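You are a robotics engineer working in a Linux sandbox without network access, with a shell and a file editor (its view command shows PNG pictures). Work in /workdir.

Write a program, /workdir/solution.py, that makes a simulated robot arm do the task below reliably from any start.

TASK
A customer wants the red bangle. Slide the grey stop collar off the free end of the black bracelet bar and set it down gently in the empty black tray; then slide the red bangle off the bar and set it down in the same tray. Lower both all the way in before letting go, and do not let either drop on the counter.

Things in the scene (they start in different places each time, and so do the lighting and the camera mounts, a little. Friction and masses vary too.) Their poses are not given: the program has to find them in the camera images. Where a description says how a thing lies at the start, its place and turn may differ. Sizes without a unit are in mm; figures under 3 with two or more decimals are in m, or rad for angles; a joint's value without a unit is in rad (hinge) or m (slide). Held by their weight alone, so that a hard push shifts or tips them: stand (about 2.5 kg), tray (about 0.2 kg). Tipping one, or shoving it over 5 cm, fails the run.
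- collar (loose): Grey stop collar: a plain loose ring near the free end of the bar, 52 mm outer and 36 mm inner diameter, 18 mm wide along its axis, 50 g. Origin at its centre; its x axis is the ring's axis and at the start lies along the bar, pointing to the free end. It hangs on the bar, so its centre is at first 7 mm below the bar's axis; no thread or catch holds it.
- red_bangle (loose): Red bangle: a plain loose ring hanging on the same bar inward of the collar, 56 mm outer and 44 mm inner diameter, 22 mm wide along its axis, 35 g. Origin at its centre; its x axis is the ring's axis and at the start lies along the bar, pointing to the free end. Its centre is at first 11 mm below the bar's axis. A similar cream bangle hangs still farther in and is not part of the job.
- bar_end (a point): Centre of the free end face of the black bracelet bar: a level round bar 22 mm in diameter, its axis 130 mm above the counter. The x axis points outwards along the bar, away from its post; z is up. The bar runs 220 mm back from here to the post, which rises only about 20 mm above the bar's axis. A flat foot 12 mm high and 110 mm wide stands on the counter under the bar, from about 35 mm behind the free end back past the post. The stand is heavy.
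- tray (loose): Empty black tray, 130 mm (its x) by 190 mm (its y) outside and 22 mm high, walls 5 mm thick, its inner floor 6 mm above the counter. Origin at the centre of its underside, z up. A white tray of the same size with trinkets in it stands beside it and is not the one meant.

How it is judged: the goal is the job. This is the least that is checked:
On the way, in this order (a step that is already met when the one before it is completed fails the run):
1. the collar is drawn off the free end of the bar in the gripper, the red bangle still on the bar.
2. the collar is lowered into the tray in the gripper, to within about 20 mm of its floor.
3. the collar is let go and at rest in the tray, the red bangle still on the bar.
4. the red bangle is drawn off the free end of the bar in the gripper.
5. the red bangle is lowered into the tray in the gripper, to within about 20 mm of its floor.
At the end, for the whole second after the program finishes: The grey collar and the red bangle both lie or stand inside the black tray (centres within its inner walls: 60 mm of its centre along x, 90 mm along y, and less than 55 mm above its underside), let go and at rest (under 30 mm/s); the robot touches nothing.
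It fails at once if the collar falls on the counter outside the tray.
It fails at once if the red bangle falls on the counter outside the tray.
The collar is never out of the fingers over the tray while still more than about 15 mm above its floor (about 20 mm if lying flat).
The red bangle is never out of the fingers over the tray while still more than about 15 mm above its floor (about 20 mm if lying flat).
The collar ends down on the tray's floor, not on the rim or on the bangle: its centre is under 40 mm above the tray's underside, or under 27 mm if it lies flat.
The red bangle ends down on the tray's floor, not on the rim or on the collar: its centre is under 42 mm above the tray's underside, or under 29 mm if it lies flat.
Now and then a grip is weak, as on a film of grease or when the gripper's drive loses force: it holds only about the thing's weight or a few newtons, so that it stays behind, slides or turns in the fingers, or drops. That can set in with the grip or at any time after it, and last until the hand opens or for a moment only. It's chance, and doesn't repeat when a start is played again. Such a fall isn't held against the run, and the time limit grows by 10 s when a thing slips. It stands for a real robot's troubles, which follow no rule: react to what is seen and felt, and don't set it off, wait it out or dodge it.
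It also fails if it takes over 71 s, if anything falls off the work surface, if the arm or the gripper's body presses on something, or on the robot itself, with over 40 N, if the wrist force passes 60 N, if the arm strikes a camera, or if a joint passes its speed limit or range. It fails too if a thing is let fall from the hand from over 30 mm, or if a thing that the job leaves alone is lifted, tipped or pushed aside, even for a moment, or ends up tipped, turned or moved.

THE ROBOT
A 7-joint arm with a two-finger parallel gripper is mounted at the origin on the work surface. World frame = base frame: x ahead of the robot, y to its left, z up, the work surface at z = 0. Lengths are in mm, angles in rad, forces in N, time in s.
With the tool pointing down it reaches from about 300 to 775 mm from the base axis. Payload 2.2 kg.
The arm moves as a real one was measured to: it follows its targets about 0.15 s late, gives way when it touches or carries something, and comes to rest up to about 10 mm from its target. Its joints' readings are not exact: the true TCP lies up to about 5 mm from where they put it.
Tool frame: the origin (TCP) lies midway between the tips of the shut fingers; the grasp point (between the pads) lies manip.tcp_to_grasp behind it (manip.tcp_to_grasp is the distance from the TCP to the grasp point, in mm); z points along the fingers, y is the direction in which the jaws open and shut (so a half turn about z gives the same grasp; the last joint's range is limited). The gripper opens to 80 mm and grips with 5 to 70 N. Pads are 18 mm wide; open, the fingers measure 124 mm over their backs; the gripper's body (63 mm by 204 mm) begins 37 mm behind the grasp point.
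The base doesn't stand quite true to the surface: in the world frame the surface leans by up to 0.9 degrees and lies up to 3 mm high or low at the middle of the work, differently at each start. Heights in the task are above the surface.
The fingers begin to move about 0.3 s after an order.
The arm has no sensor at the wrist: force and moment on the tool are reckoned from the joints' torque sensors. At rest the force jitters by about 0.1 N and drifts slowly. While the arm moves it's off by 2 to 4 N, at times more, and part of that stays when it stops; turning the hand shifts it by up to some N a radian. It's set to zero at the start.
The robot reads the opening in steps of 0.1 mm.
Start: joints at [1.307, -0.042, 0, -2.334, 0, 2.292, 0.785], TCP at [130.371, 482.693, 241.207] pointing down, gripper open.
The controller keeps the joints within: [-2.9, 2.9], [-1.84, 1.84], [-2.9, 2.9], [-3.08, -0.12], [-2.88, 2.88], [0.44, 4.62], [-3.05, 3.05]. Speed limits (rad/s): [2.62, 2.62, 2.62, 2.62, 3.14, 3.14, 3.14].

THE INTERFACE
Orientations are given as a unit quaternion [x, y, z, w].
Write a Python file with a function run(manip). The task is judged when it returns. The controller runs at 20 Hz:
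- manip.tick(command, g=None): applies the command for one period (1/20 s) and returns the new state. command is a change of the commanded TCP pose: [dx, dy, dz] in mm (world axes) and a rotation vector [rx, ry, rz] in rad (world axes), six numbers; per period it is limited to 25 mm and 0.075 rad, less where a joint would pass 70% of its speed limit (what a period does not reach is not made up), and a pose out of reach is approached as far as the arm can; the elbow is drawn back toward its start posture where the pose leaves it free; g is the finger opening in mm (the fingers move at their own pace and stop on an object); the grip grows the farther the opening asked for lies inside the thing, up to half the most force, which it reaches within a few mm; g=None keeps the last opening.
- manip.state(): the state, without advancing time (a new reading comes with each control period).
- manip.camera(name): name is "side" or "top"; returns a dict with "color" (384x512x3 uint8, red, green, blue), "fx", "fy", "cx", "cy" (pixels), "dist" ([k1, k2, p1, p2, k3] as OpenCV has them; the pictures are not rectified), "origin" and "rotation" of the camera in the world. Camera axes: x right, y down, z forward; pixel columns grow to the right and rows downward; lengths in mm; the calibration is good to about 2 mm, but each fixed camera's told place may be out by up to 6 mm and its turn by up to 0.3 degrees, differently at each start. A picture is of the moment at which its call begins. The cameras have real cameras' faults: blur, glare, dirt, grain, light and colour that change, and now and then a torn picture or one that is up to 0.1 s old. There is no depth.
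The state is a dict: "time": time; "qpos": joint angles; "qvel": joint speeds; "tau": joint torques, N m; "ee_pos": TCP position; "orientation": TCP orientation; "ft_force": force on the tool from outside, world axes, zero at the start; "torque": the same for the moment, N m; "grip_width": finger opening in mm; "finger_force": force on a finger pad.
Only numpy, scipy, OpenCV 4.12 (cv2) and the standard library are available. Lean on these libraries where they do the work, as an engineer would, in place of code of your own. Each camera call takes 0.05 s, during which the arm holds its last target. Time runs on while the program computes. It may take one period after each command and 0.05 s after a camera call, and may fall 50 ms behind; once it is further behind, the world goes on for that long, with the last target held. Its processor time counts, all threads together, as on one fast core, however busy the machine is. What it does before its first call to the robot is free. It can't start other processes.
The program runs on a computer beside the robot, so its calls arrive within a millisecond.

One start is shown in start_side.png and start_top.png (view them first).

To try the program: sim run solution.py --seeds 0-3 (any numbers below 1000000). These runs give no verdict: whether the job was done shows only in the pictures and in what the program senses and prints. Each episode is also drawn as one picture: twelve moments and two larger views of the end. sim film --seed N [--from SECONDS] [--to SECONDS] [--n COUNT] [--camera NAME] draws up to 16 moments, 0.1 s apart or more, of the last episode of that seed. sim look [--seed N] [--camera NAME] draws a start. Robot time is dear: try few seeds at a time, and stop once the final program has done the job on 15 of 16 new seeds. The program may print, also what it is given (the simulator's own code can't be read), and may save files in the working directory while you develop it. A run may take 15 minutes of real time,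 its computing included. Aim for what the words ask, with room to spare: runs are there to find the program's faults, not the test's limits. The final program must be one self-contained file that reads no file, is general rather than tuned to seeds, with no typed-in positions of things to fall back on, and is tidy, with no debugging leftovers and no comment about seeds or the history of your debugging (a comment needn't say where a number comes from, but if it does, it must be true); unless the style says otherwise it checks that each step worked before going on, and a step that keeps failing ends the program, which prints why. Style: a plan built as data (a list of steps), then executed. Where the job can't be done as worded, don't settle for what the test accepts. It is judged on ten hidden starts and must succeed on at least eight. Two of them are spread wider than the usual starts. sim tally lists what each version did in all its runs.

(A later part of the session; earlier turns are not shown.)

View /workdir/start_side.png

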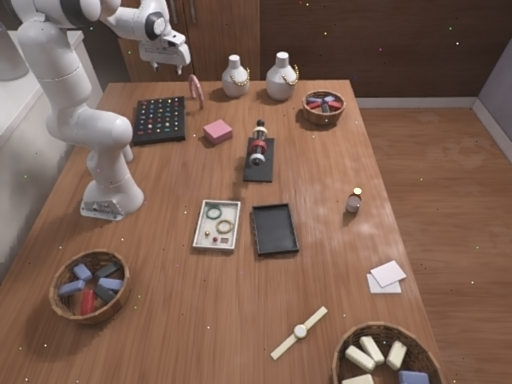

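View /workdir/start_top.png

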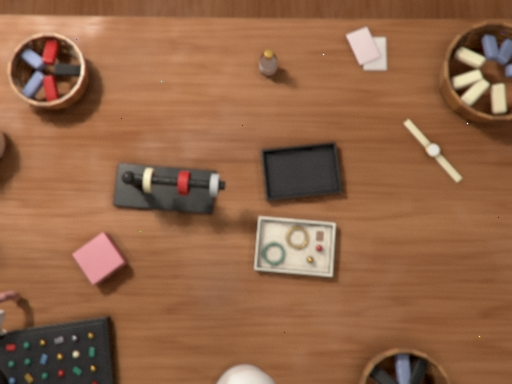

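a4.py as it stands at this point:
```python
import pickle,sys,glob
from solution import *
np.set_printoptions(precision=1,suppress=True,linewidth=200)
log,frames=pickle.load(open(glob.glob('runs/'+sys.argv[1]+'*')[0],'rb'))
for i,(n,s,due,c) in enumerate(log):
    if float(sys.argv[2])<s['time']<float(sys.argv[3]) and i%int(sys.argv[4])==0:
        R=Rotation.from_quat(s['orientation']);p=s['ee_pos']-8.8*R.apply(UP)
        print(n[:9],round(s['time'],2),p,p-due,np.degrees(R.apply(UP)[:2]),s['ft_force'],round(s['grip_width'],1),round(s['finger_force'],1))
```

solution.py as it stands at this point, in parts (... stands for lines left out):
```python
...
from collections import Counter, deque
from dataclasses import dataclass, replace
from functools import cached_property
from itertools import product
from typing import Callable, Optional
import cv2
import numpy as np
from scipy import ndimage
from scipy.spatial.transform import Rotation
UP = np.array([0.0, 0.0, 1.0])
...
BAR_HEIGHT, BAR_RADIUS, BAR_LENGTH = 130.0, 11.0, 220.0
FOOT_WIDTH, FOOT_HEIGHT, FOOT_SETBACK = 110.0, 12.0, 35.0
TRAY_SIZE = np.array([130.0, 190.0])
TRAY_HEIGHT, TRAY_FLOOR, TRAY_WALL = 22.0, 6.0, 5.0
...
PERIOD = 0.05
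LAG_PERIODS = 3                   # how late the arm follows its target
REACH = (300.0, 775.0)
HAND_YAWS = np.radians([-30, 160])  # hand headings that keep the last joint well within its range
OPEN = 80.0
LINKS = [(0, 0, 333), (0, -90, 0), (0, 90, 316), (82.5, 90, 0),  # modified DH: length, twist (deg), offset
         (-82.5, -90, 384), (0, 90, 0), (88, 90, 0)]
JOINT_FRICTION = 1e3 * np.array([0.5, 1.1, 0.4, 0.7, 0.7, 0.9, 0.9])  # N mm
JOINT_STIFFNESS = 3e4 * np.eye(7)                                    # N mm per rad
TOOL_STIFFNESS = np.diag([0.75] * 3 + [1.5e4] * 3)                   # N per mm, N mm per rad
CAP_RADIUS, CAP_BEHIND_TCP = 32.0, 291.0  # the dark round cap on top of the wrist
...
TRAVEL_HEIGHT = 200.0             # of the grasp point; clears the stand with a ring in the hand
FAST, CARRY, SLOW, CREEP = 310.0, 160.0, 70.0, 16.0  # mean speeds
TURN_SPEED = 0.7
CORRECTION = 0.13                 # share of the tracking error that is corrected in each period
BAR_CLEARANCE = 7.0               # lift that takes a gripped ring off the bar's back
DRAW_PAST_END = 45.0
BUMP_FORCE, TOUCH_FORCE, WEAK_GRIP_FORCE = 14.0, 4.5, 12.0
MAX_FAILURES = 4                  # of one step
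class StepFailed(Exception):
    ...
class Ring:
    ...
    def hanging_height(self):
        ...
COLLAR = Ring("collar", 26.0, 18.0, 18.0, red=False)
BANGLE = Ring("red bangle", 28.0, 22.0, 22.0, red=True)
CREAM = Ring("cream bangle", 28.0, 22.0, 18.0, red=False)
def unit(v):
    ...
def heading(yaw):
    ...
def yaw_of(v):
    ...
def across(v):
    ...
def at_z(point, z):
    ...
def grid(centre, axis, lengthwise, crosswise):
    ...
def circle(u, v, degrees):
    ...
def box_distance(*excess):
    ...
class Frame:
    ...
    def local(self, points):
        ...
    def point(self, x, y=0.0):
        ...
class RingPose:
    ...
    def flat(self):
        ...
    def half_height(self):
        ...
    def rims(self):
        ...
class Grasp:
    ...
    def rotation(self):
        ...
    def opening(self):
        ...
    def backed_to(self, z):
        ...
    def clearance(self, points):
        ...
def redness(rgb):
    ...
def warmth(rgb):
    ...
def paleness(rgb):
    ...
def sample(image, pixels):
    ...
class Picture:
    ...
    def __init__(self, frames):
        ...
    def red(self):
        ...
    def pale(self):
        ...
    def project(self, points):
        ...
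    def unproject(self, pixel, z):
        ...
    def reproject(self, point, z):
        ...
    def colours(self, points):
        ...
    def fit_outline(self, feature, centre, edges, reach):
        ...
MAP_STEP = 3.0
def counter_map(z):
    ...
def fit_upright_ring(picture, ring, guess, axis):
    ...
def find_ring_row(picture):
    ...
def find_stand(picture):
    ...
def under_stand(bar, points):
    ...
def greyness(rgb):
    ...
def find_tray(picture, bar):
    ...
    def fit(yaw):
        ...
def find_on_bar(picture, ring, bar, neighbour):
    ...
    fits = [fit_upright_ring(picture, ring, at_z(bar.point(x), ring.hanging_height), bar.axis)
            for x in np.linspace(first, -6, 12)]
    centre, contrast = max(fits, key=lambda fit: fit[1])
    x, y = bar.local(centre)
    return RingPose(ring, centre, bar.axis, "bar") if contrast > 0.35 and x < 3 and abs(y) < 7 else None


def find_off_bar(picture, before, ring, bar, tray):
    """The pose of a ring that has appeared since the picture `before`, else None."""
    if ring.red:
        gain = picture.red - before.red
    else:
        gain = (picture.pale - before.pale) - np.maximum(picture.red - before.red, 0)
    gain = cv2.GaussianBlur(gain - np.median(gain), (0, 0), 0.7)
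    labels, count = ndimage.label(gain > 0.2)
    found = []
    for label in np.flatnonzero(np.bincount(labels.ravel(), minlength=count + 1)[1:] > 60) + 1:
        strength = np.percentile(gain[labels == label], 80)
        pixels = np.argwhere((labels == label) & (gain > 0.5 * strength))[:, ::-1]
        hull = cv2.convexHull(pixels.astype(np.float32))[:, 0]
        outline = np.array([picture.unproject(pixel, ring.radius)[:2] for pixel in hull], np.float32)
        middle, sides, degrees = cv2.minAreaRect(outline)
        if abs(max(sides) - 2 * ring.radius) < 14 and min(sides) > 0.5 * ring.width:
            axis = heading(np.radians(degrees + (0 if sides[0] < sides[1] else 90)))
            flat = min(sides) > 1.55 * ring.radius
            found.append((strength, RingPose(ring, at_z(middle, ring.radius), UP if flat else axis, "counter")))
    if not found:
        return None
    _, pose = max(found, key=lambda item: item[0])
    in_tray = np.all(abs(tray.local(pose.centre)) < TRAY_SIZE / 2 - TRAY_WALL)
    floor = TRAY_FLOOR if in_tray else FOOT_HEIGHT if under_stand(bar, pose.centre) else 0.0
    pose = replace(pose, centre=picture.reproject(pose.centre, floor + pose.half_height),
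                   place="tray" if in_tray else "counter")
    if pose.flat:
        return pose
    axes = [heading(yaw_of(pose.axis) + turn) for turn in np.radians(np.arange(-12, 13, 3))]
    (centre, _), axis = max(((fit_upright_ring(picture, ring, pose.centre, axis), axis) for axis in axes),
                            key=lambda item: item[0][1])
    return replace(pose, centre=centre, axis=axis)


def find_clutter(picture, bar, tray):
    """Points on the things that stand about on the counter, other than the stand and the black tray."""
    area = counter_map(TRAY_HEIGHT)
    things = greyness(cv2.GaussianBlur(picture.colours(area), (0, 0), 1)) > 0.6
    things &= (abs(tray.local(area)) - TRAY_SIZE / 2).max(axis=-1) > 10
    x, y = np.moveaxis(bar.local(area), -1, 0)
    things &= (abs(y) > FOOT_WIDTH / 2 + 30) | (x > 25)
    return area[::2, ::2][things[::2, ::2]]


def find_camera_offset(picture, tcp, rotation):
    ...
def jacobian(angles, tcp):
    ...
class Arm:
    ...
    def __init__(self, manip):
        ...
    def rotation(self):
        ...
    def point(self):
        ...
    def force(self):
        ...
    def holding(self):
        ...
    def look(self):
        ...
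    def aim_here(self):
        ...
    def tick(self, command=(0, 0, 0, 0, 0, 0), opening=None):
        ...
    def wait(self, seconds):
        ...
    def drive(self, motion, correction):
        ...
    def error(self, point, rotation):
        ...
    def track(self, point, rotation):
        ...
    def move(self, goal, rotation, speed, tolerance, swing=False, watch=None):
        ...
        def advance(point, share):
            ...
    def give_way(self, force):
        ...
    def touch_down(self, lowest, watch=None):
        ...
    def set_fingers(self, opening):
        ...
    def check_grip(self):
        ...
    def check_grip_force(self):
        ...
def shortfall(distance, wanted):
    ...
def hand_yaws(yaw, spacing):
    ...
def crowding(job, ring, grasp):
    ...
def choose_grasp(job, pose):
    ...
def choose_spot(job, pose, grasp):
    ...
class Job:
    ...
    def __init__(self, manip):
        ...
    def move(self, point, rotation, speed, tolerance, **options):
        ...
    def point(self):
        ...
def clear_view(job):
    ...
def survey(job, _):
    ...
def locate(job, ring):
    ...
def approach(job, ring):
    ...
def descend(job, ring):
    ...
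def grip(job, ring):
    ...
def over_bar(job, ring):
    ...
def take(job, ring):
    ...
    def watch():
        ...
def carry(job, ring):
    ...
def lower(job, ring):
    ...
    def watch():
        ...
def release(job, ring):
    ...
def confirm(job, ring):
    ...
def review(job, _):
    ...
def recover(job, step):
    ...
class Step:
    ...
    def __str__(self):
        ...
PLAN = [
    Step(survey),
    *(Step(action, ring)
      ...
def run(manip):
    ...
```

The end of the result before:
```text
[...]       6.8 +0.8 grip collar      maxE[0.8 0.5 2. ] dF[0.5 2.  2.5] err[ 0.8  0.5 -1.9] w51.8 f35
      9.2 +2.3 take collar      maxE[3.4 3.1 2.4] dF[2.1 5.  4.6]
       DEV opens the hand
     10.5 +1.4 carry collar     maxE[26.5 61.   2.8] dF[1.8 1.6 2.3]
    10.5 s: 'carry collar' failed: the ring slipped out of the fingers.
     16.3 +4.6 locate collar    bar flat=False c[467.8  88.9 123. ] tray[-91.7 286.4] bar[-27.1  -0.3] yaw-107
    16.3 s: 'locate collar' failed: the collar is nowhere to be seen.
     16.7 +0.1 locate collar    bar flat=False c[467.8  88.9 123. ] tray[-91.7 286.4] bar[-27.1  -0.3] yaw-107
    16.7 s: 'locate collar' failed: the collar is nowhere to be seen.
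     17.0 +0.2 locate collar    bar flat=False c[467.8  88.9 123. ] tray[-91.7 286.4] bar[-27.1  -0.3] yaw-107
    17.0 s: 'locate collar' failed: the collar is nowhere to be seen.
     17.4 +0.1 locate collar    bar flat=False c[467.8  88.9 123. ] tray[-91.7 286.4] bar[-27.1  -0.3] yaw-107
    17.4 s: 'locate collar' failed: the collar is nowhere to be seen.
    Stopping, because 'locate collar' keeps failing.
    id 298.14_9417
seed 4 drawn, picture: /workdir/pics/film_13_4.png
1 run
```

```bash
cd /workdir; sim film --seed 4 --from 9.8 --to 17 --n 16 --camera side
```

View /workdir/pics/film_13_4.png

```text
picture: /workdir/pics/part_0_4.png
```

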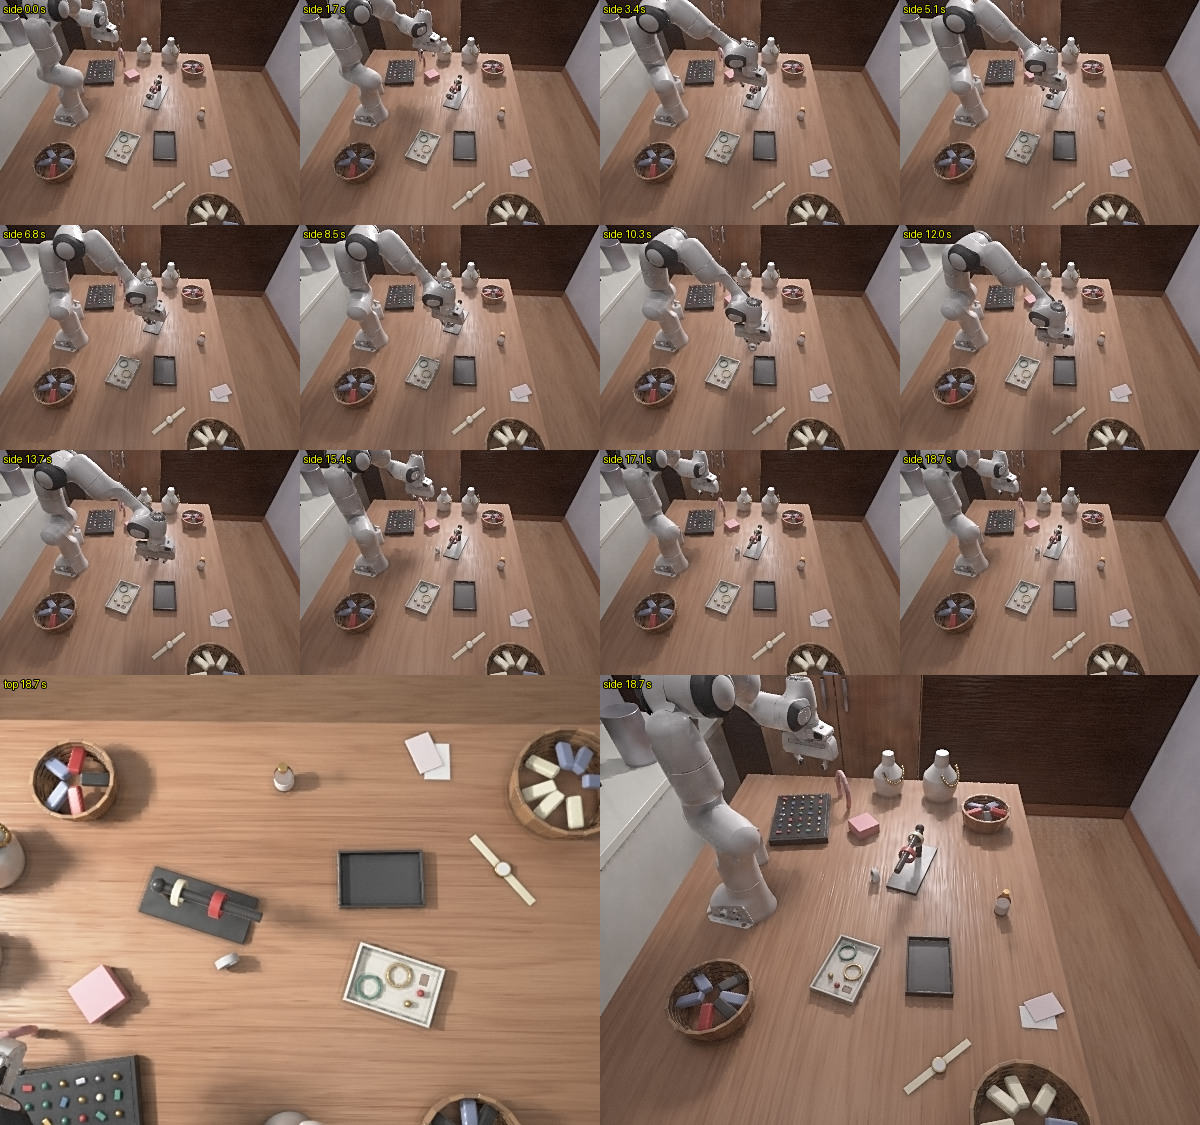

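```bash
cd /workdir; cat > a8.py <<'E'
import pickle,sys,glob
from solution import *
log,frames=pickle.load(open(glob.glob('runs/'+sys.argv[1]+'*')[0],'rb'))
F=[f[2] for f in frames if 'side' not in f[0]]
b=Picture(F[:3]);p=Picture(F[-3:])
g=(p.pale-b.pale)-np.maximum(p.red-b.red,0);g-=np.median(g)
G=lambda x:np.dstack([np.clip(x*250+100,0,255)]*3)
im=np.hstack([p.rgb[:,:,::-1],G(g),G(p.pale-b.pale),G(warmth(b.rgb)-warmth(p.rgb))]).astype(np.uint8)
z=np.hstack([cv2.resize(im[200:290,512*i+150:512*i+240],(512,512),interpolation=cv2.INTER_CUBIC) for i in range(4)])
cv2.imwrite('o.png',np.vstack([im,z]))
E
python3 a8.py 298.14_9417
```

View /workdir/o.png

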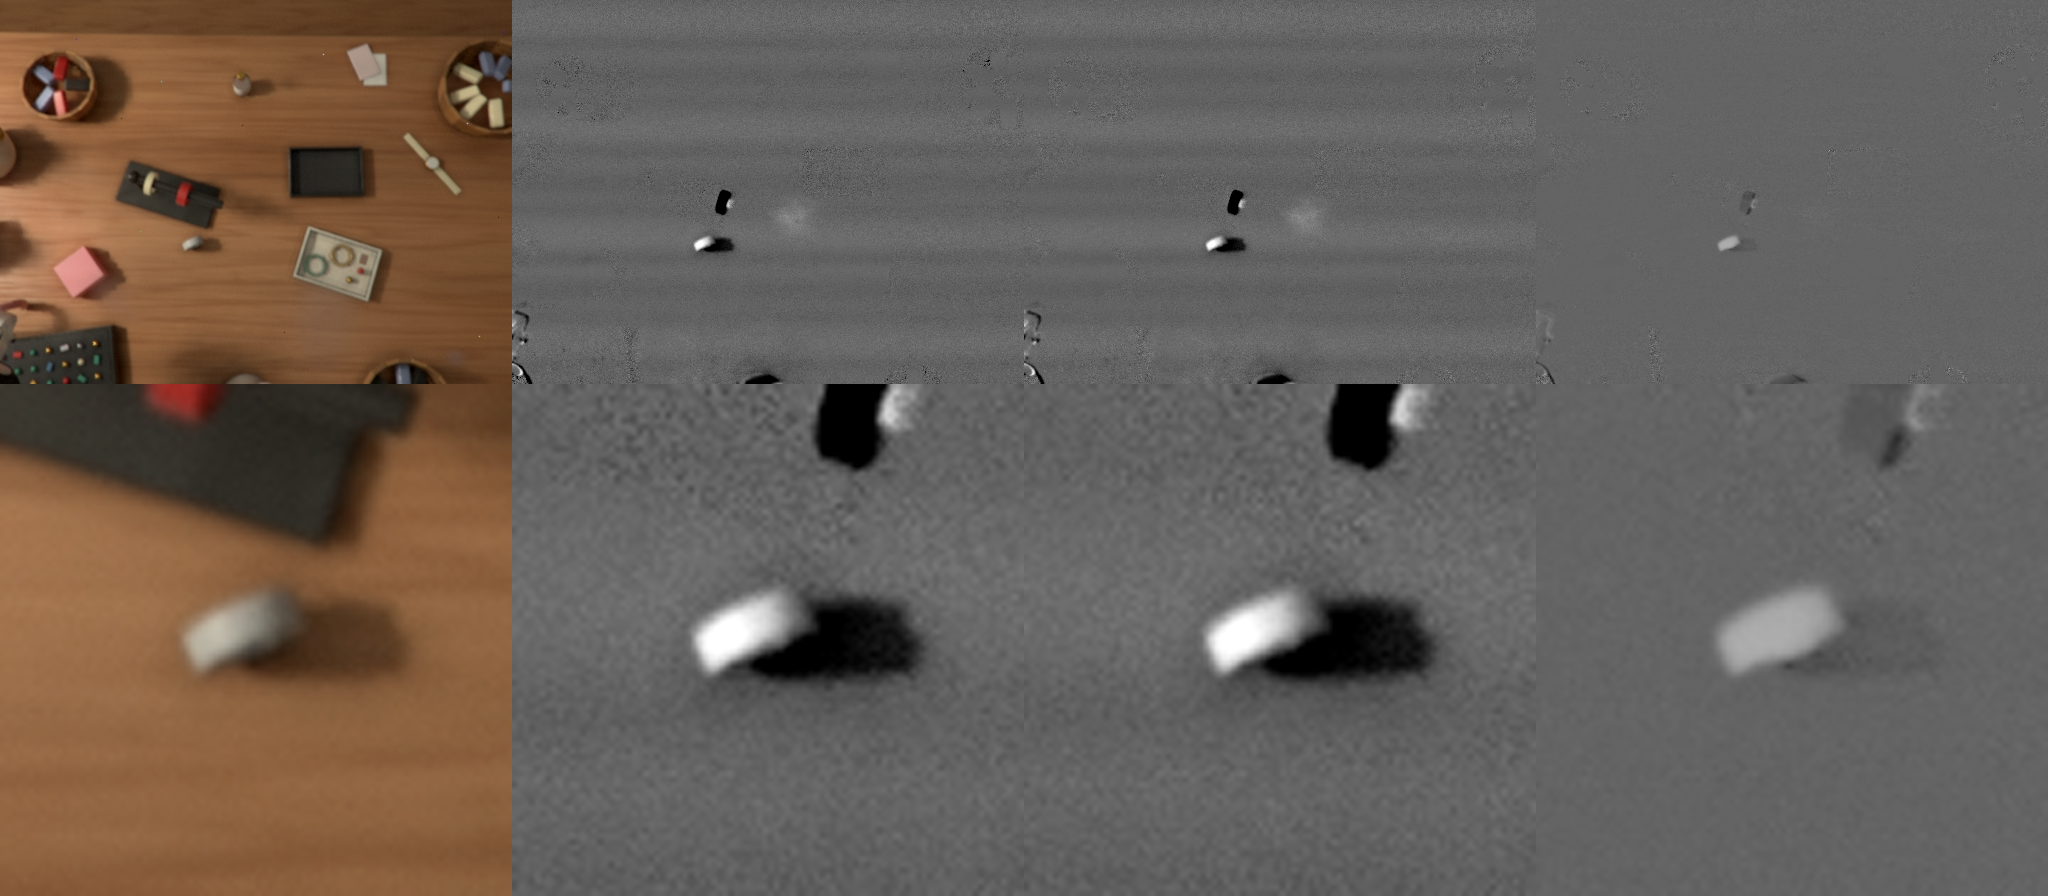

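```bash
cd /workdir; python3 - <<'E'
s=open('solution.py').read()
a=s.index("def find_off_bar");b=s.index("def find_clutter")
s=s[:a]+'''def find_off_bar(picture, before, ring, bar, tray):
    """The pose of a ring that has appeared since the picture `before`, else None."""
    def change(now, then):
        difference = cv2.GaussianBlur(now - then, (0, 0), 0.8)
        return difference - np.median(difference)

    likeness = change(picture.red, before.red) / 0.55
    if not ring.red:
        paler = change(picture.pale, before.pale) / 0.5
        greyer = change(warmth(before.rgb), warmth(picture.rgb)) / 0.2
        likeness = np.maximum(paler, greyer) - 2 * np.maximum(likeness - 0.3, 0)
    labels, count = ndimage.label(likeness > 0.5)
    found = []
    for label in np.flatnonzero(np.bincount(labels.ravel(), minlength=count + 1)[1:] > 80) + 1:
        hull = cv2.convexHull(np.argwhere(labels == label)[:, ::-1].astype(np.float32))[:, 0]
        outline = np.array([picture.unproject(pixel, ring.radius)[:2] for pixel in hull], np.float32)
        shape = cv2.moments(outline)
        length = heading(np.arctan2(2 * shape["mu11"], shape["mu20"] - shape["mu02"]) / 2)
        long, short = (np.ptp(outline @ direction[:2]) for direction in (length, across(length)))
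        if abs(long - 2 * ring.radius - 3) < 14 and short > 0.6 * ring.width:
            centre = np.array([shape["m10"] / shape["m00"], shape["m01"] / shape["m00"], ring.radius])
            axis = UP if short > 0.8 * long else across(length)
            found.append((likeness[labels == label].mean(), RingPose(ring, centre, axis, "counter")))
    if not found:
        return None
    _, pose = max(found, key=lambda item: item[0])
    in_tray = np.all(abs(tray.local(pose.centre)) < TRAY_SIZE / 2 - TRAY_WALL)
    floor = TRAY_FLOOR if in_tray else FOOT_HEIGHT if under_stand(bar, pose.centre) else 0.0
    return replace(pose, centre=picture.reproject(pose.centre, floor + pose.half_height),
                   place="tray" if in_tray else "counter")


'''+s[b:]
open('solution.py','w').write(s)
E
cat > t3.py <<'E'
import pickle,sys,glob
from solution import *
np.set_printoptions(precision=1,suppress=True,linewidth=200)
ims=[]
for f in sorted(glob.glob('runs/'+sys.argv[1]+'*')):
    log,frames=pickle.load(open(f,'rb'))
    F=[f[2] for f in frames if 'side' not in f[0]]
    b=Picture(F[:3]);p=Picture(F[-3:]);bar,poses=find_stand(b);tray=find_tray(b,bar)
    for r in (COLLAR,BANGLE):
        q=find_off_bar(p,b,r,bar,tray)
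        if q is None: print(f,r.name,None);continue
        print(f,r.name,q.place,q.flat,tray.local(q.centre),round(np.degrees(yaw_of(q.axis))%180))
        x,y=p.project(q.centre).astype(int);im=cv2.resize(p.rgb[y-20:y+20,x-20:x+20,::-1].astype(np.uint8),None,fx=6,fy=6,interpolation=cv2.INTER_CUBIC)
        for u in p.project(q.rims()): cv2.circle(im,tuple(((u-[x-20,y-20]+.5)*6).astype(int).tolist()),1,(0,255,0),-1)
        ims.append(im)
while len(ims)%7: ims.append(0*ims[0])
cv2.imwrite('o.png',np.vstack([np.hstack(ims[i:i+7]) for i in range(0,len(ims),7)]))
E
python3 t3.py ''
```

View /workdir/o.png

```text
runs/294.17_7759.pkl collar tray False [  2.4 -39.8] 85
runs/294.17_7759.pkl red bangle tray False [ 5.2 42.9] 85
runs/296.34_5515.pkl collar counter False [-90.  493.8] 87
runs/296.34_5515.pkl red bangle tray False [-2.  42.2] 79
runs/298.14_9417.pkl collar counter False [-179.2  343.8] 24
runs/298.14_9417.pkl red bangle None
runs/301.54_5206.pkl collar counter False [-114.5  213.2] 108
runs/301.54_5206.pkl red bangle tray False [-3.8 43.1] 86
runs/301.54_9348.pkl collar counter False [-114.6  213.1] 108
runs/301.54_9348.pkl red bangle tray False [-2.1 40.6] 87
runs/303.86_6969.pkl collar counter False [218.6 267.8] 75
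runs/303.86_6969.pkl red bangle tray False [ 2.2 40.2] 89
```

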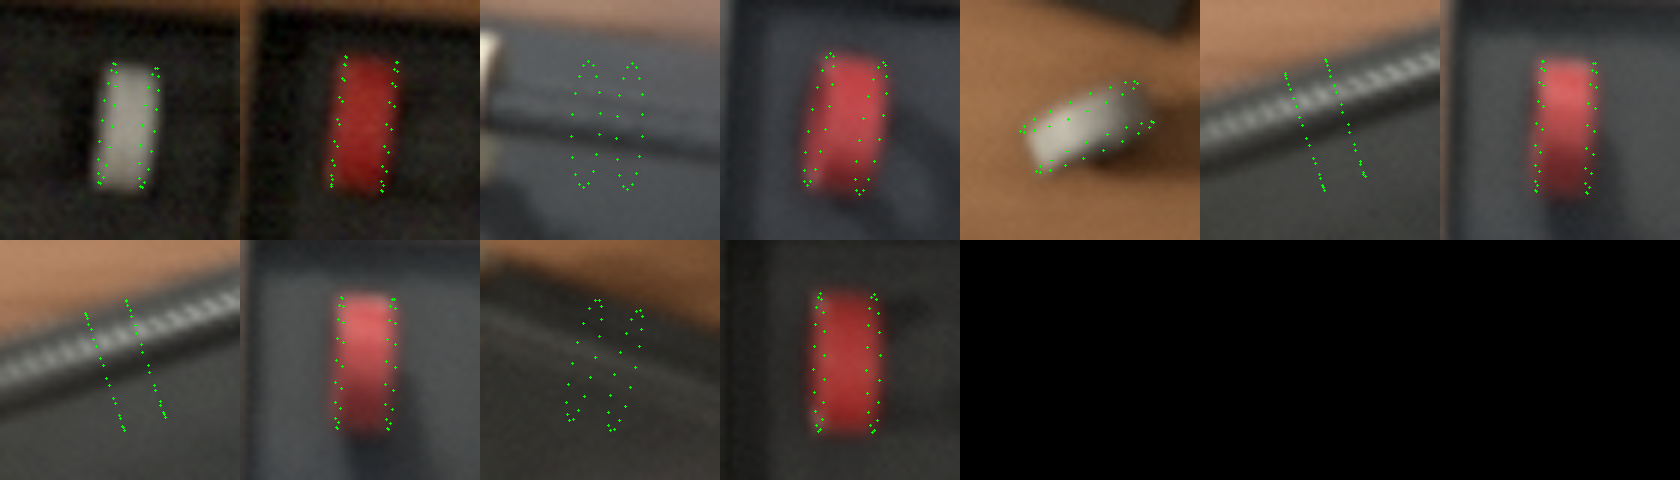

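```bash
cd /workdir; python3 - <<'E'
s=open('solution.py').read()
s=s.replace("likeness = np.maximum(paler, greyer) - 2 * np.maximum(likeness - 0.3, 0)","bangle_came_or_went = ndimage.binary_dilation(abs(likeness) > 0.6, iterations=2)\n        likeness = np.where(bangle_came_or_went, 0, np.maximum(paler, greyer))")
open('solution.py','w').write(s)
E
python3 t3.py ''
(cat solution.py devhead.py; echo "DROP=lambda n,j:(n=='carry collar' and j.bar.local(j.point)[0]>70) or (n=='take red bangle' and j.bar.local(j.point)[0]>-70)") > dev.py; sim run dev.py --seeds 4
(cat solution.py devhead.py; echo "DROP=lambda n,j:(n=='take collar' and j.bar.local(j.point)[0]>0) or (n=='lower red bangle')") > dev.py; sim run dev.py --seeds 6
```

```text
runs/294.17_7759.pkl collar tray False [  2.4 -39.8] 85
runs/294.17_7759.pkl red bangle tray False [ 5.2 42.9] 85
runs/296.34_5515.pkl collar tray False [  0. -39.] 77
runs/296.34_5515.pkl red bangle tray False [-2.  42.2] 79
runs/298.14_9417.pkl collar counter False [-179.2  343.8] 24
runs/298.14_9417.pkl red bangle None
runs/301.54_5206.pkl collar tray False [  7.4 -36.8] 81
runs/301.54_5206.pkl red bangle tray False [-3.8 43.1] 86
runs/301.54_9348.pkl collar tray False [  4.9 -38.7] 77
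runs/301.54_9348.pkl red bangle tray False [-2.1 40.6] 87
runs/303.86_6969.pkl collar tray False [ -0.6 -42.3] 86
runs/303.86_6969.pkl red bangle tray False [ 2.2 40.2] 89
seed 4: stopped at 71.00 s: out of time (71.0 s, 0.57 s of it while the program computed)
  peaks (forces smoothed over 0.04 s; joint_speed as a share of its limit): {'wrist_N': 7.54, 'joint_speed': 0.71}
  printed:
      0.1 +0.1 survey           
      0.7 +0.6 locate collar    bar flat=False c[467.8  88.9 123. ] tray[-91.7 286.4] bar[-27.1  -0.3] yaw-107
      4.3 +3.6 approach collar  off[3.7 2.1 0. ] yaw73 tilt0 w52.0
      6.1 +1.8 descend collar   maxE[5.9 0.9 4.6] dF[1.8 2.3 2.2] err[ 0.1 -0.2 -2.1] w80.1 f0
      6.9 +0.8 grip collar      maxE[0.8 0.5 2. ] dF[0.8 1.9 2.8] err[ 0.8  0.5 -1.9] w51.8 f35
      9.2 +2.3 take collar      maxE[3.4 3.1 2.4] dF[2.3 5.1 4.6]
       DEV opens the hand
     10.6 +1.4 carry collar     maxE[26.5 61.   2.8] dF[1.9 1.9 2.8]
    10.6 s: 'carry collar' failed: the ring slipped out of the fingers.
     16.3 +4.6 locate collar    counter flat=False c[378.5 144.6  26. ] tray[-179.5  344.4] bar[ -54.8 -101.9] yaw26
     19.0 +2.6 approach collar  off[4.6 1.7 0. ] yaw26 tilt-15 w52.0
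     22.5 +3.5 descend collar   maxE[ 9.1  2.9 34.8] dF[3.  2.4 2.6] err[0.1 0.  0.2] w80.1 f0
     23.3 +0.8 grip collar      maxE[1.4 1.1 1.8] dF[1.  0.5 0.7] err[-1.4  0.6  1.8] w51.8 f35
     25.7 +2.4 take collar      maxE[24.9 12.2 57.2] dF[2.4 2.6 3.4]
     29.2 +3.4 carry collar     maxE[13.7  5.5 10.3] dF[2.9 4.5 4.1]
     33.1 +3.9 lower collar     maxE[ 4.1  3.7 17.7] dF[2.7 2.8 7.5] spot[ -0. -40.] err[ 0.8 -5.2  0.4] w51.8
     34.0 +0.9 release collar   maxE[0.1 0.1 3.8] dF[2.5 3.4 2.7] spot[ -0. -40.] err[ 0.9 -5.2 -3.1] w79.9
     39.5 +5.5 locate collar    tray flat=False c[ 570.2 -235.7   32. ] tray[  2.2 -40.8] bar[254.5 191. ] yaw88
     39.5 +5.5 locate collar    tray flat=False c[ 570.2 -235.7   32. ] tray[  2.2 -40.8] bar[254.5 191. ] yaw88
     39.7 +0.2 locate red bangl bar flat=False c[486.1 149.2 119. ] tray[-71.9 346.2] bar[-90.   -0.2] yaw-107
     43.0 +3.4 approach red ban off[3.7 2.6 0. ] yaw73 tilt0 w56.0
     44.8 +1.8 descend red bang maxE[5.5 0.8 4.6] dF[4.5 1.6 2.5] err[ 0.3  0.  -1.8] w80.1 f0
     45.6 +0.8 grip red bangle  maxE[0.8 0.4 1.8] dF[1.  1.3 1.2] err[ 0.7  0.4 -1.5] w56.2 f35
       DEV opens the hand
     47.5 +2.0 take red bangle  maxE[ 8.5 26.5  2.6] dF[2.3 2.8 2.9]
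    47.5 s: 'take red bangle' failed: the grip is weak.
     52.6 +3.9 locate red bangl bar flat=False c[473.4 102.7 119. ] tray[-85.8 300. ] bar[-41.9   1. ] yaw-107
     56.3 +3.7 approach red ban off[3.7 2.6 0. ] yaw73 tilt0 w56.0
     58.1 +1.8 descend red bang maxE[4.7 1.3 4.5] dF[1.8 1.6 1.7] err[ 0.1 -0.  -2.1] w80.1 f0
     58.8 +0.8 grip red bangle  maxE[1.3 0.5 1.9] dF[0.6 0.9 0.8] err[ 1.2  0.5 -1.4] w54.4 f35
     61.5 +2.7 take red bangle  maxE[3.2 4.  2.6] dF[2.8 2.8 3.6]
     63.3 +1.8 carry red bangle maxE[2.3 2.7 3.5] dF[3.4 2.7 1.8]
     67.1 +3.8 lower red bangle maxE[ 5.2  2.1 18.5] dF[2.1 2.2 6.3] spot[ 0. 40.] err[ 0.6 -0.5 -0.3] w54.4
     68.0 +0.9 release red bang maxE[0.3 0.8 2. ] dF[1.3 1.8 2.3] spot[ 0. 40.] err[ 0.6  0.2 -2.2] w79.9
     71.0 +3.0 locate red bangl bar flat=False c[473.4 102.7 119. ] tray[-85.8 300. ] bar[-41.9   1. ] yaw-107
     71.0 +3.0 locate red bangl bar flat=False c[473.4 102.7 119. ] tray[-85.8 300. ] bar[-41.9   1. ] yaw-107
    id 298.14_8038
seed 4 drawn, picture: /workdir/pics/film_14_4.png
1 run
seed 6: stopped at 71.00 s: out of time (71.0 s, 0.87 s of it while the program computed)
  peaks (forces smoothed over 0.04 s; joint_speed as a share of its limit): {'wrist_N': 6.64, 'joint_speed': 0.53}
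  printed:
      0.2 +0.2 survey           
      1.0 +0.8 locate collar    bar flat=False c[492.2 -36.3 123. ] tray[-17.8 218.7] bar[-17.8  -0. ] yaw-95
      5.0 +4.0 approach collar  off[2.4 0.8 0. ] yaw85 tilt0 w52.0
      6.8 +1.8 descend collar   maxE[5.6 1.7 4.4] dF[2.8 2.2 2.8] err[ 0.4 -0.1 -2.1] w80.1 f0
      7.6 +0.8 grip collar      maxE[0.9 0.4 2.1] dF[1.  1.2 2.1] err[ 0.9  0.4 -2.1] w51.8 f35
       DEV opens the hand
      9.7 +2.1 take collar      maxE[ 4.4 27.5  2.3] dF[1.6 3.  2.9]
    9.7 s: 'take collar' failed: the ring slipped out of the fingers.
     15.4 +4.5 locate collar    counter flat=False c[482.4 -90.8  26. ] tray[-27.6 164.2] bar[37.4 -5.1] yaw86
     19.4 +4.0 approach collar  off[1.2 2.4 0. ] yaw86 tilt-30 w52.0
     22.0 +2.6 descend collar   maxE[4.  3.7 4.1] dF[3.4 2.3 2.9] err[ 1.6 -1.3 -1.2] w80.1 f0
     22.8 +0.8 grip collar      maxE[4.6 1.5 1.2] dF[0.9 2.8 3.3] err[ 4.6 -0.9  1.1] w51.8 f35
     25.3 +2.5 take collar      maxE[4.8 2.8 3.4] dF[3.8 2.4 3. ]
     27.1 +1.8 carry collar     maxE[2.7 2.1 2.3] dF[1.7 3.6 2.7]
     31.1 +3.9 lower collar     maxE[ 4.1  1.7 18.2] dF[3.  2.5 8. ] spot[  0. -40.] err[  0.7 -10.5  -0. ] w51.8
     32.0 +0.9 release collar   maxE[0.5 0.9 1.9] dF[1.3 1.2 4.1] spot[  0. -40.] err[ 1.2 -9.9 -1.7] w79.9
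     37.8 +5.9 locate collar    tray flat=False c[ 512.1 -304.4   32. ] tray[  2.1 -49.4] bar[247.6  43.1] yaw89
     37.8 +5.9 locate collar    tray flat=False c[ 512.1 -304.4   32. ] tray[  2.1 -49.4] bar[247.6  43.1] yaw89
     38.0 +0.1 locate red bangl bar flat=False c[499.   43.5 119. ] tray[-11.  298.5] bar[-97.9  -0.2] yaw-95
     41.7 +3.7 approach red ban off[2.8 0.9 0. ] yaw85 tilt0 w56.0
     43.5 +1.8 descend red bang maxE[5.7 0.6 4.6] dF[2.9 3.2 2.2] err[ 0.3  0.1 -1.9] w80.1 f0
     44.2 +0.8 grip red bangle  maxE[0.7 0.4 1.8] dF[0.9 1.7 0.6] err[ 0.7  0.4 -1.6] w56.2 f35
     47.6 +3.4 take red bangle  maxE[3.4 3.8 2.2] dF[2.6 2.  2.4]
     48.8 +1.2 carry red bangle maxE[2.5 2.4 2.7] dF[1.7 3.  2.6]
       DEV opens the hand
     49.5 +0.6 lower red bangle maxE[ 2.4  1.7 11.4] dF[1.4 1.8 1.1] spot[ 0. 40.] err[ 2.1  1.3 80.4] w51.1
    49.5 s: 'lower red bangle' failed: the ring slipped out of the fingers.
     55.6 +4.9 locate red bangl tray flat=True c[ 516.8 -256.3   17. ] tray[ 6.8 -1.3] bar[199.3  43.6] yaw0
     60.2 +4.6 approach red ban off[1.6 1.2 0. ] yaw120 tilt15 w56.0
     65.0 +4.9 descend red bang maxE[ 7.1  2.1 12.6] dF[5.8 2.4 6.1] err[0.5 4.5 2.5] w80.1 f0
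     65.8 +0.8 grip red bangle  maxE[0.9 0.6 0.5] dF[1.4 1.1 1. ] err[-0.5  4.5  3.3] w54.4 f35
     68.1 +2.3 take red bangle  maxE[8.  3.6 4.2] dF[3.3 2.5 2.6]
     69.1 +1.0 carry red bangle maxE[5.8 4.7 2.2] dF[2.7 2.1 2.3]
     71.0 +1.9 lower red bangle maxE[5.3 4.5 1.4] dF[1.8 2.6 4.8] spot[ 0. 40.] err[ 1.8  4.6 18.9] w54.4
    id 336.44_2692
seed 6 drawn, picture: /workdir/pics/film_15_6.png
1 run
```

```bash
cd /workdir; sed -i "s/s\['ft_force'\],round/s['qpos'].round(2).tolist(),c[:3],round/" a4.py; python3 a4.py 298.14_8038 18.5 27.5 3;  sim film --seed 4 --from 19 --to 34 --n 12 --camera side
```

View /workdir/pics/film_15_6.png

```text
approach  18.57 [341.6 127.7 201.5] [1.3 1.2 1.5] [13.8  6.5] [0.44, -0.44, -0.12, -2.99, -0.06, 2.82, 0.73] [-0.2 -0.2 -0.2] 80.1 0.0
approach  18.72 [342.6 128.  199.7] [ 2.4  1.5 -0.3] [13.5  6.5] [0.45, -0.42, -0.12, -2.98, -0.06, 2.82, 0.73] [0. 0. 0.] 80.1 0.0
descend c 19.02 [343.  128.1 199.4] [ 2.8  1.6 -0.6] [13.4  6.5] [0.45, -0.42, -0.13, -2.98, -0.06, 2.82, 0.73] [ 0.4  0.2 -1.5] 80.1 0.0
descend c 19.17 [342.8 128.  198.8] [ 2.4  1.4 -0.6] [13.3  6.4] [0.45, -0.42, -0.13, -2.98, -0.06, 2.82, 0.73] [ 0.7  0.3 -4.3] 80.1 0.0
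descend c 19.32 [342.4 127.9 192.8] [-0.4  0.2  3. ] [13.   6.4] [0.46, -0.4, -0.13, -2.98, -0.06, 2.84, 0.72] [ 1.7  0.7 -7.6] 80.1 0.0
descend c 19.47 [343.6 129.5 176.7] [-4.  -0.3  6.3] [13.   6.8] [0.48, -0.33, -0.15, -2.98, -0.05, 2.91, 0.71] [ 2.5  1.  -9.7] 80.1 0.0
descend c 19.62 [345.7 132.3 150.8] [-8.3 -0.4  6.1] [12.8  7.4] [0.55, -0.21, -0.2, -2.98, 0.03, 3.03, 0.65] [ 3.   1.  -9.9] 80.1 0.0
descend c 19.77 [352.6 134.2 127.4] [-8.1 -1.7 10. ] [12.4  7.7] [0.73, -0.1, -0.33, -2.94, 0.27, 3.11, 0.48] [ 2.9  0.8 -8.2] 80.1 0.0
descend c 19.92 [362.1 136.4 117.6] [-4.7 -2.2 24.3] [12.5  7.7] [0.88, -0.02, -0.4, -2.89, 0.59, 3.12, 0.23] [ 1.7  0.7 -6.8] 80.1 0.0
descend c 20.07 [367.3 137.7 111.2] [-3.5 -2.8 34.4] [13.   7.9] [0.92, 0.04, -0.38, -2.83, 0.92, 3.12, -0.03] [ 0.6  0.4 -4.8] 80.1 0.0
descend c 20.22 [368.4 141.  100.5] [-3.8 -0.2 29.5] [13.7  7.5] [0.88, 0.1, -0.29, -2.77, 1.21, 3.14, -0.28] [ 0.4  0.2 -4.3] 80.1 0.0
descend c 20.37 [369.  141.9  85.1] [-3.2  0.8 14.1] [13.5  6.7] [0.81, 0.18, -0.19, -2.71, 1.4, 3.15, -0.46] [ 0.4 -0.1 -2.6] 80.1 0.0
descend c 20.52 [371.8 140.9  72. ] [-0.4 -0.2  1. ] [13.1  6.1] [0.76, 0.23, -0.15, -2.66, 1.52, 3.15, -0.57] [ 0.1  0.  -0.7] 80.1 0.0
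descend c 20.67 [375.  140.2  65.6] [ 2.8 -0.9 -5.4] [13.1  5.9] [0.74, 0.26, -0.14, -2.63, 1.57, 3.15, -0.63] [-0.   0.3 -0.5] 80.1 0.0
descend c 20.82 [375.9 140.7  64.7] [ 3.4 -0.6 -5. ] [13.3  6. ] [0.74, 0.27, -0.13, -2.62, 1.6, 3.15, -0.66] [ 0.2  0.6 -2.1] 80.1 0.0
descend c 20.97 [375.  140.6  63.7] [ 1.  -1.4 -0.1] [13.4  6.2] [0.74, 0.28, -0.13, -2.61, 1.66, 3.15, -0.71] [ 0.7  0.4 -3.2] 80.1 0.0
descend c 21.12 [374.1 141.9  57.3] [-2.2 -1.2  3.3] [13.2  6.7] [0.74, 0.3, -0.14, -2.59, 1.75, 3.14, -0.79] [ 1.1  0.6 -4. ] 80.1 0.0
descend c 21.27 [376.8 142.6  46.3] [-2.2 -1.8  3.3] [13.   7.2] [0.75, 0.34, -0.16, -2.55, 1.84, 3.11, -0.88] [ 1.   0.5 -3.4] 80.1 0.0
descend c 21.42 [380.6 144.1  33.8] [-0.7 -1.4  0.5] [13.   7.2] [0.79, 0.39, -0.21, -2.51, 1.91, 3.09, -0.95] [ 0.5  0.4 -1.7] 80.1 0.0
descend c 21.57 [383.6 145.9  24.6] [ 0.8 -0.3 -2.7] [13.2  6.6] [0.84, 0.44, -0.25, -2.48, 1.95, 3.07, -0.98] [-0.1  0.   0.5] 80.1 0.0
descend c 21.72 [385.4 146.8  21.8] [ 2.3  0.4 -4.2] [13.5  5.8] [0.89, 0.46, -0.29, -2.47, 1.96, 3.07, -0.98] [-0.8 -0.2  1.7] 80.1 0.0
descend c 21.87 [387.2 146.9  24.1] [ 4.1  0.5 -1.9] [14.   5.5] [0.92, 0.46, -0.32, -2.47, 1.96, 3.07, -0.98] [-1.  -0.2  1.1] 80.1 0.0
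descend c 22.02 [387.7 145.1  24.4] [ 4.6 -1.3 -1.6] [14.   5.6] [0.93, 0.46, -0.34, -2.48, 1.96, 3.06, -0.97] [-0.6  0.   0.1] 80.1 0.0
descend c 22.17 [386.5 143.5  24.1] [ 3.5 -2.9 -1.9] [13.6  6.1] [0.93, 0.46, -0.34, -2.49, 1.94, 3.05, -0.95] [-0.6  0.4  0.2] 80.1 0.0
descend c 22.32 [384.9 144.5  24.9] [ 1.8 -1.9 -1.1] [13.4  6.5] [0.94, 0.45, -0.34, -2.49, 1.93, 3.04, -0.93] [-0.4  0.3  0.3] 80.1 0.0
descend c 22.47 [383.2 146.4  26.2] [0.1 0.  0.2] [13.3  6.6] [0.95, 0.44, -0.35, -2.5, 1.92, 3.04, -0.92] [-0.1  0.   0.1] 80.1 0.0
grip coll 22.62 [382.  147.5  26.9] [-1.1  1.1  0.9] [13.3  6.6] [0.96, 0.44, -0.35, -2.5, 1.92, 3.04, -0.92] [0. 0. 0.] 80.1 0.0
grip coll 22.77 [381.9 147.1  27.3] [-1.2  0.8  1.3] [13.4  6.5] [0.96, 0.44, -0.36, -2.5, 1.92, 3.04, -0.92] [0. 0. 0.] 80.1 0.0
grip coll 22.92 [382.  146.9  27.5] [-1.1  0.5  1.5] [13.4  6.4] [0.97, 0.44, -0.37, -2.5, 1.92, 3.04, -0.92] [0. 0. 0.] 69.1 0.0
grip coll 23.07 [382.1 146.7  27.7] [-1.   0.3  1.7] [13.4  6.5] [0.98, 0.44, -0.37, -2.51, 1.92, 3.03, -0.92] [0. 0. 0.] 54.3 0.1
grip coll 23.22 [381.8 146.9  27.8] [-1.3  0.5  1.8] [13.4  6.5] [0.98, 0.44, -0.37, -2.51, 1.92, 3.03, -0.92] [0. 0. 0.] 51.8 35.0
take coll 23.42 [381.6 147.   27.9] [-1.5  0.7  1.9] [13.4  6.5] [0.99, 0.44, -0.38, -2.51, 1.92, 3.03, -0.91] [-0.2 -0.6  1.9] 51.8 35.0
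take coll 23.57 [381.7 147.9  28.1] [-1.1  1.7  0.6] [13.2  6.5] [0.99, 0.44, -0.38, -2.51, 1.9, 3.03, -0.89] [-0.5 -0.5  2.6] 51.8 35.0
take coll 23.72 [381.3 148.2  31.2] [ 0.3  2.8 -3.5] [13.1  6.3] [1.0, 0.43, -0.38, -2.52, 1.87, 3.03, -0.86] [-0.7 -0.7  3.4] 51.8 35.0
take coll 23.87 [380.8 146.   39.9] [ 2.   1.8 -4.2] [13.3  6. ] [1.0, 0.4, -0.38, -2.54, 1.82, 3.05, -0.81] [-0.7 -0.5  2.4] 51.8 35.0
take coll 24.02 [378.6 144.6  50.1] [ 1.6  1.2 -1.2] [13.4  6.2] [1.0, 0.35, -0.38, -2.57, 1.77, 3.07, -0.78] [-0.2 -0.2  0.3] 51.8 35.0
take coll 24.17 [375.  144.2  55.7] [-1.6  0.9  3. ] [13.4  6.7] [1.0, 0.33, -0.38, -2.59, 1.76, 3.07, -0.77] [ 0.3 -0.1 -0.7] 51.8 35.0
take coll 24.32 [373.3 143.5  56.6] [-3.3  0.3  3.8] [13.4  6.8] [1.0, 0.32, -0.38, -2.6, 1.76, 3.07, -0.77] [-0.3 -0.4  2.4] 51.8 35.0
take coll 24.47 [374.2 142.   58. ] [-1.1 -0.6  0.1] [13.3  6.3] [1.0, 0.31, -0.38, -2.6, 1.71, 3.08, -0.73] [-1.1 -0.7  5.6] 51.8 35.0
take coll 24.62 [376.4 139.6  67.5] [ 4.6 -1.4 -5.2] [13.4  5.3] [0.99, 0.28, -0.38, -2.64, 1.57, 3.1, -0.59] [-2.5 -0.6  9. ] 51.8 35.0
take coll 24.77 [379.4 137.6  86.7] [12.9 -0.7 -8.3] [14.   4.8] [1.0, 0.2, -0.4, -2.71, 1.28, 3.14, -0.34] [-3.5 -1.  10. ] 51.8 35.0
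take coll 24.92 [379.4 133.7 103.2] [ 19.4  -1.5 -18.6] [14.1  5.2] [1.02, 0.11, -0.47, -2.79, 0.96, 3.14, -0.07] [-4.5 -0.8 10.5] 51.8 35.0
take coll 25.07 [374.8 134.  109.9] [ 21.4   2.  -39.2] [13.4  5.6] [0.97, 0.05, -0.48, -2.85, 0.63, 3.14, 0.19] [-4.5 -0.9 11.5] 51.8 35.0
take coll 25.22 [372.5 136.2 118. ] [ 24.9   7.  -55.4] [13.4  6. ] [0.85, -0.0, -0.43, -2.88, 0.3, 3.14, 0.44] [-4.4 -1.2 11.7] 51.8 35.0
take coll 25.37 [365.5 139.3 141. ] [ 22.2  12.2 -49.9] [12.2  7.3] [0.68, -0.12, -0.32, -2.91, 0.08, 3.04, 0.61] [-3.5 -1.8  9.1] 51.8 35.0
take coll 25.52 [357.7 134.8 179.9] [ 16.4   8.6 -19.6] [12.4  8. ] [0.56, -0.3, -0.23, -2.94, -0.02, 2.9, 0.68] [-2.7 -1.5  4. ] 51.8 35.0
take coll 25.67 [342.7 127.5 205.2] [1.6 1.5 5.2] [13.   7.8] [0.49, -0.45, -0.18, -2.98, -0.06, 2.8, 0.71] [-1.  -0.6  0. ] 51.8 35.0
carry col 25.87 [328.5 122.1 209.3] [-12.6  -4.    9.3] [13.7  6.9] [0.45, -0.52, -0.14, -3.02, -0.09, 2.77, 0.74] [ 5.5 -1.1 -3.6] 51.8 35.0
carry col 26.02 [328.5 119.7 205.3] [-13.1  -5.4   5.3] [13.5  6.3] [0.45, -0.51, -0.14, -3.02, -0.1, 2.78, 0.74] [ 3.  -1.3 -0.9] 51.8 35.0
carry col 26.17 [336.5 116.4 201.9] [-8.1 -3.6  1.9] [13.4  6.2] [0.45, -0.47, -0.16, -3.0, -0.1, 2.8, 0.71] [ 3.2 -2.6 -0.4] 51.8 35.0
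carry col 26.32 [348.5 106.8 199.3] [-1.5 -3.9 -0.7] [13.1  6.3] [0.45, -0.43, -0.2, -2.98, -0.1, 2.81, 0.64] [ 3.1 -4.5  0.1] 51.8 35.0
carry col 26.47 [360.3  93.1 198.1] [ 2.6 -4.2 -1.9] [12.9  6.6] [0.46, -0.4, -0.26, -2.95, -0.1, 2.81, 0.55] [ 2.9 -5.3  0.6] 51.8 35.0
carry col 26.62 [372.3  77.2 199.4] [ 4.8 -3.  -0.6] [12.8  7.4] [0.48, -0.38, -0.35, -2.93, -0.09, 2.8, 0.45] [ 3.5 -6.8  0.1] 51.8 35.0
carry col 26.77 [382.9  57.8 200.4] [ 3.6 -1.9  0.4] [12.3  8.4] [0.51, -0.37, -0.44, -2.9, -0.07, 2.79, 0.31] [ 4.1 -7.9 -0. ] 51.8 35.0
carry col 26.92 [393.7  34.9 201. ] [ 0.9 -1.3  1. ] [11.6  9.4] [0.53, -0.36, -0.53, -2.86, -0.04, 2.76, 0.14] [ 4.8 -8.7 -0.1] 51.8 35.0
carry col 27.07 [406.2   9.4 201.6] [-1.5 -1.   1.6] [10.8 10.4] [0.56, -0.33, -0.62, -2.81, 0.01, 2.72, -0.04] [ 5.5 -9.3 -0.2] 51.8 35.0
carry col 27.22 [420.5 -17.9 201.9] [-3.2 -0.5  1.9] [ 9.9 11.4] [0.59, -0.29, -0.71, -2.74, 0.08, 2.68, -0.24] [ 5.9 -9.7 -0.2] 51.8 35.0
carry col 27.37 [436.3 -46.4 201.8] [-4.1 -0.   1.8] [ 9.  12.3] [0.61, -0.22, -0.79, -2.66, 0.17, 2.62, -0.46] [ 6.1 -9.9 -0.2] 51.8 35.0
picture: /workdir/pics/part_1_4.png
```

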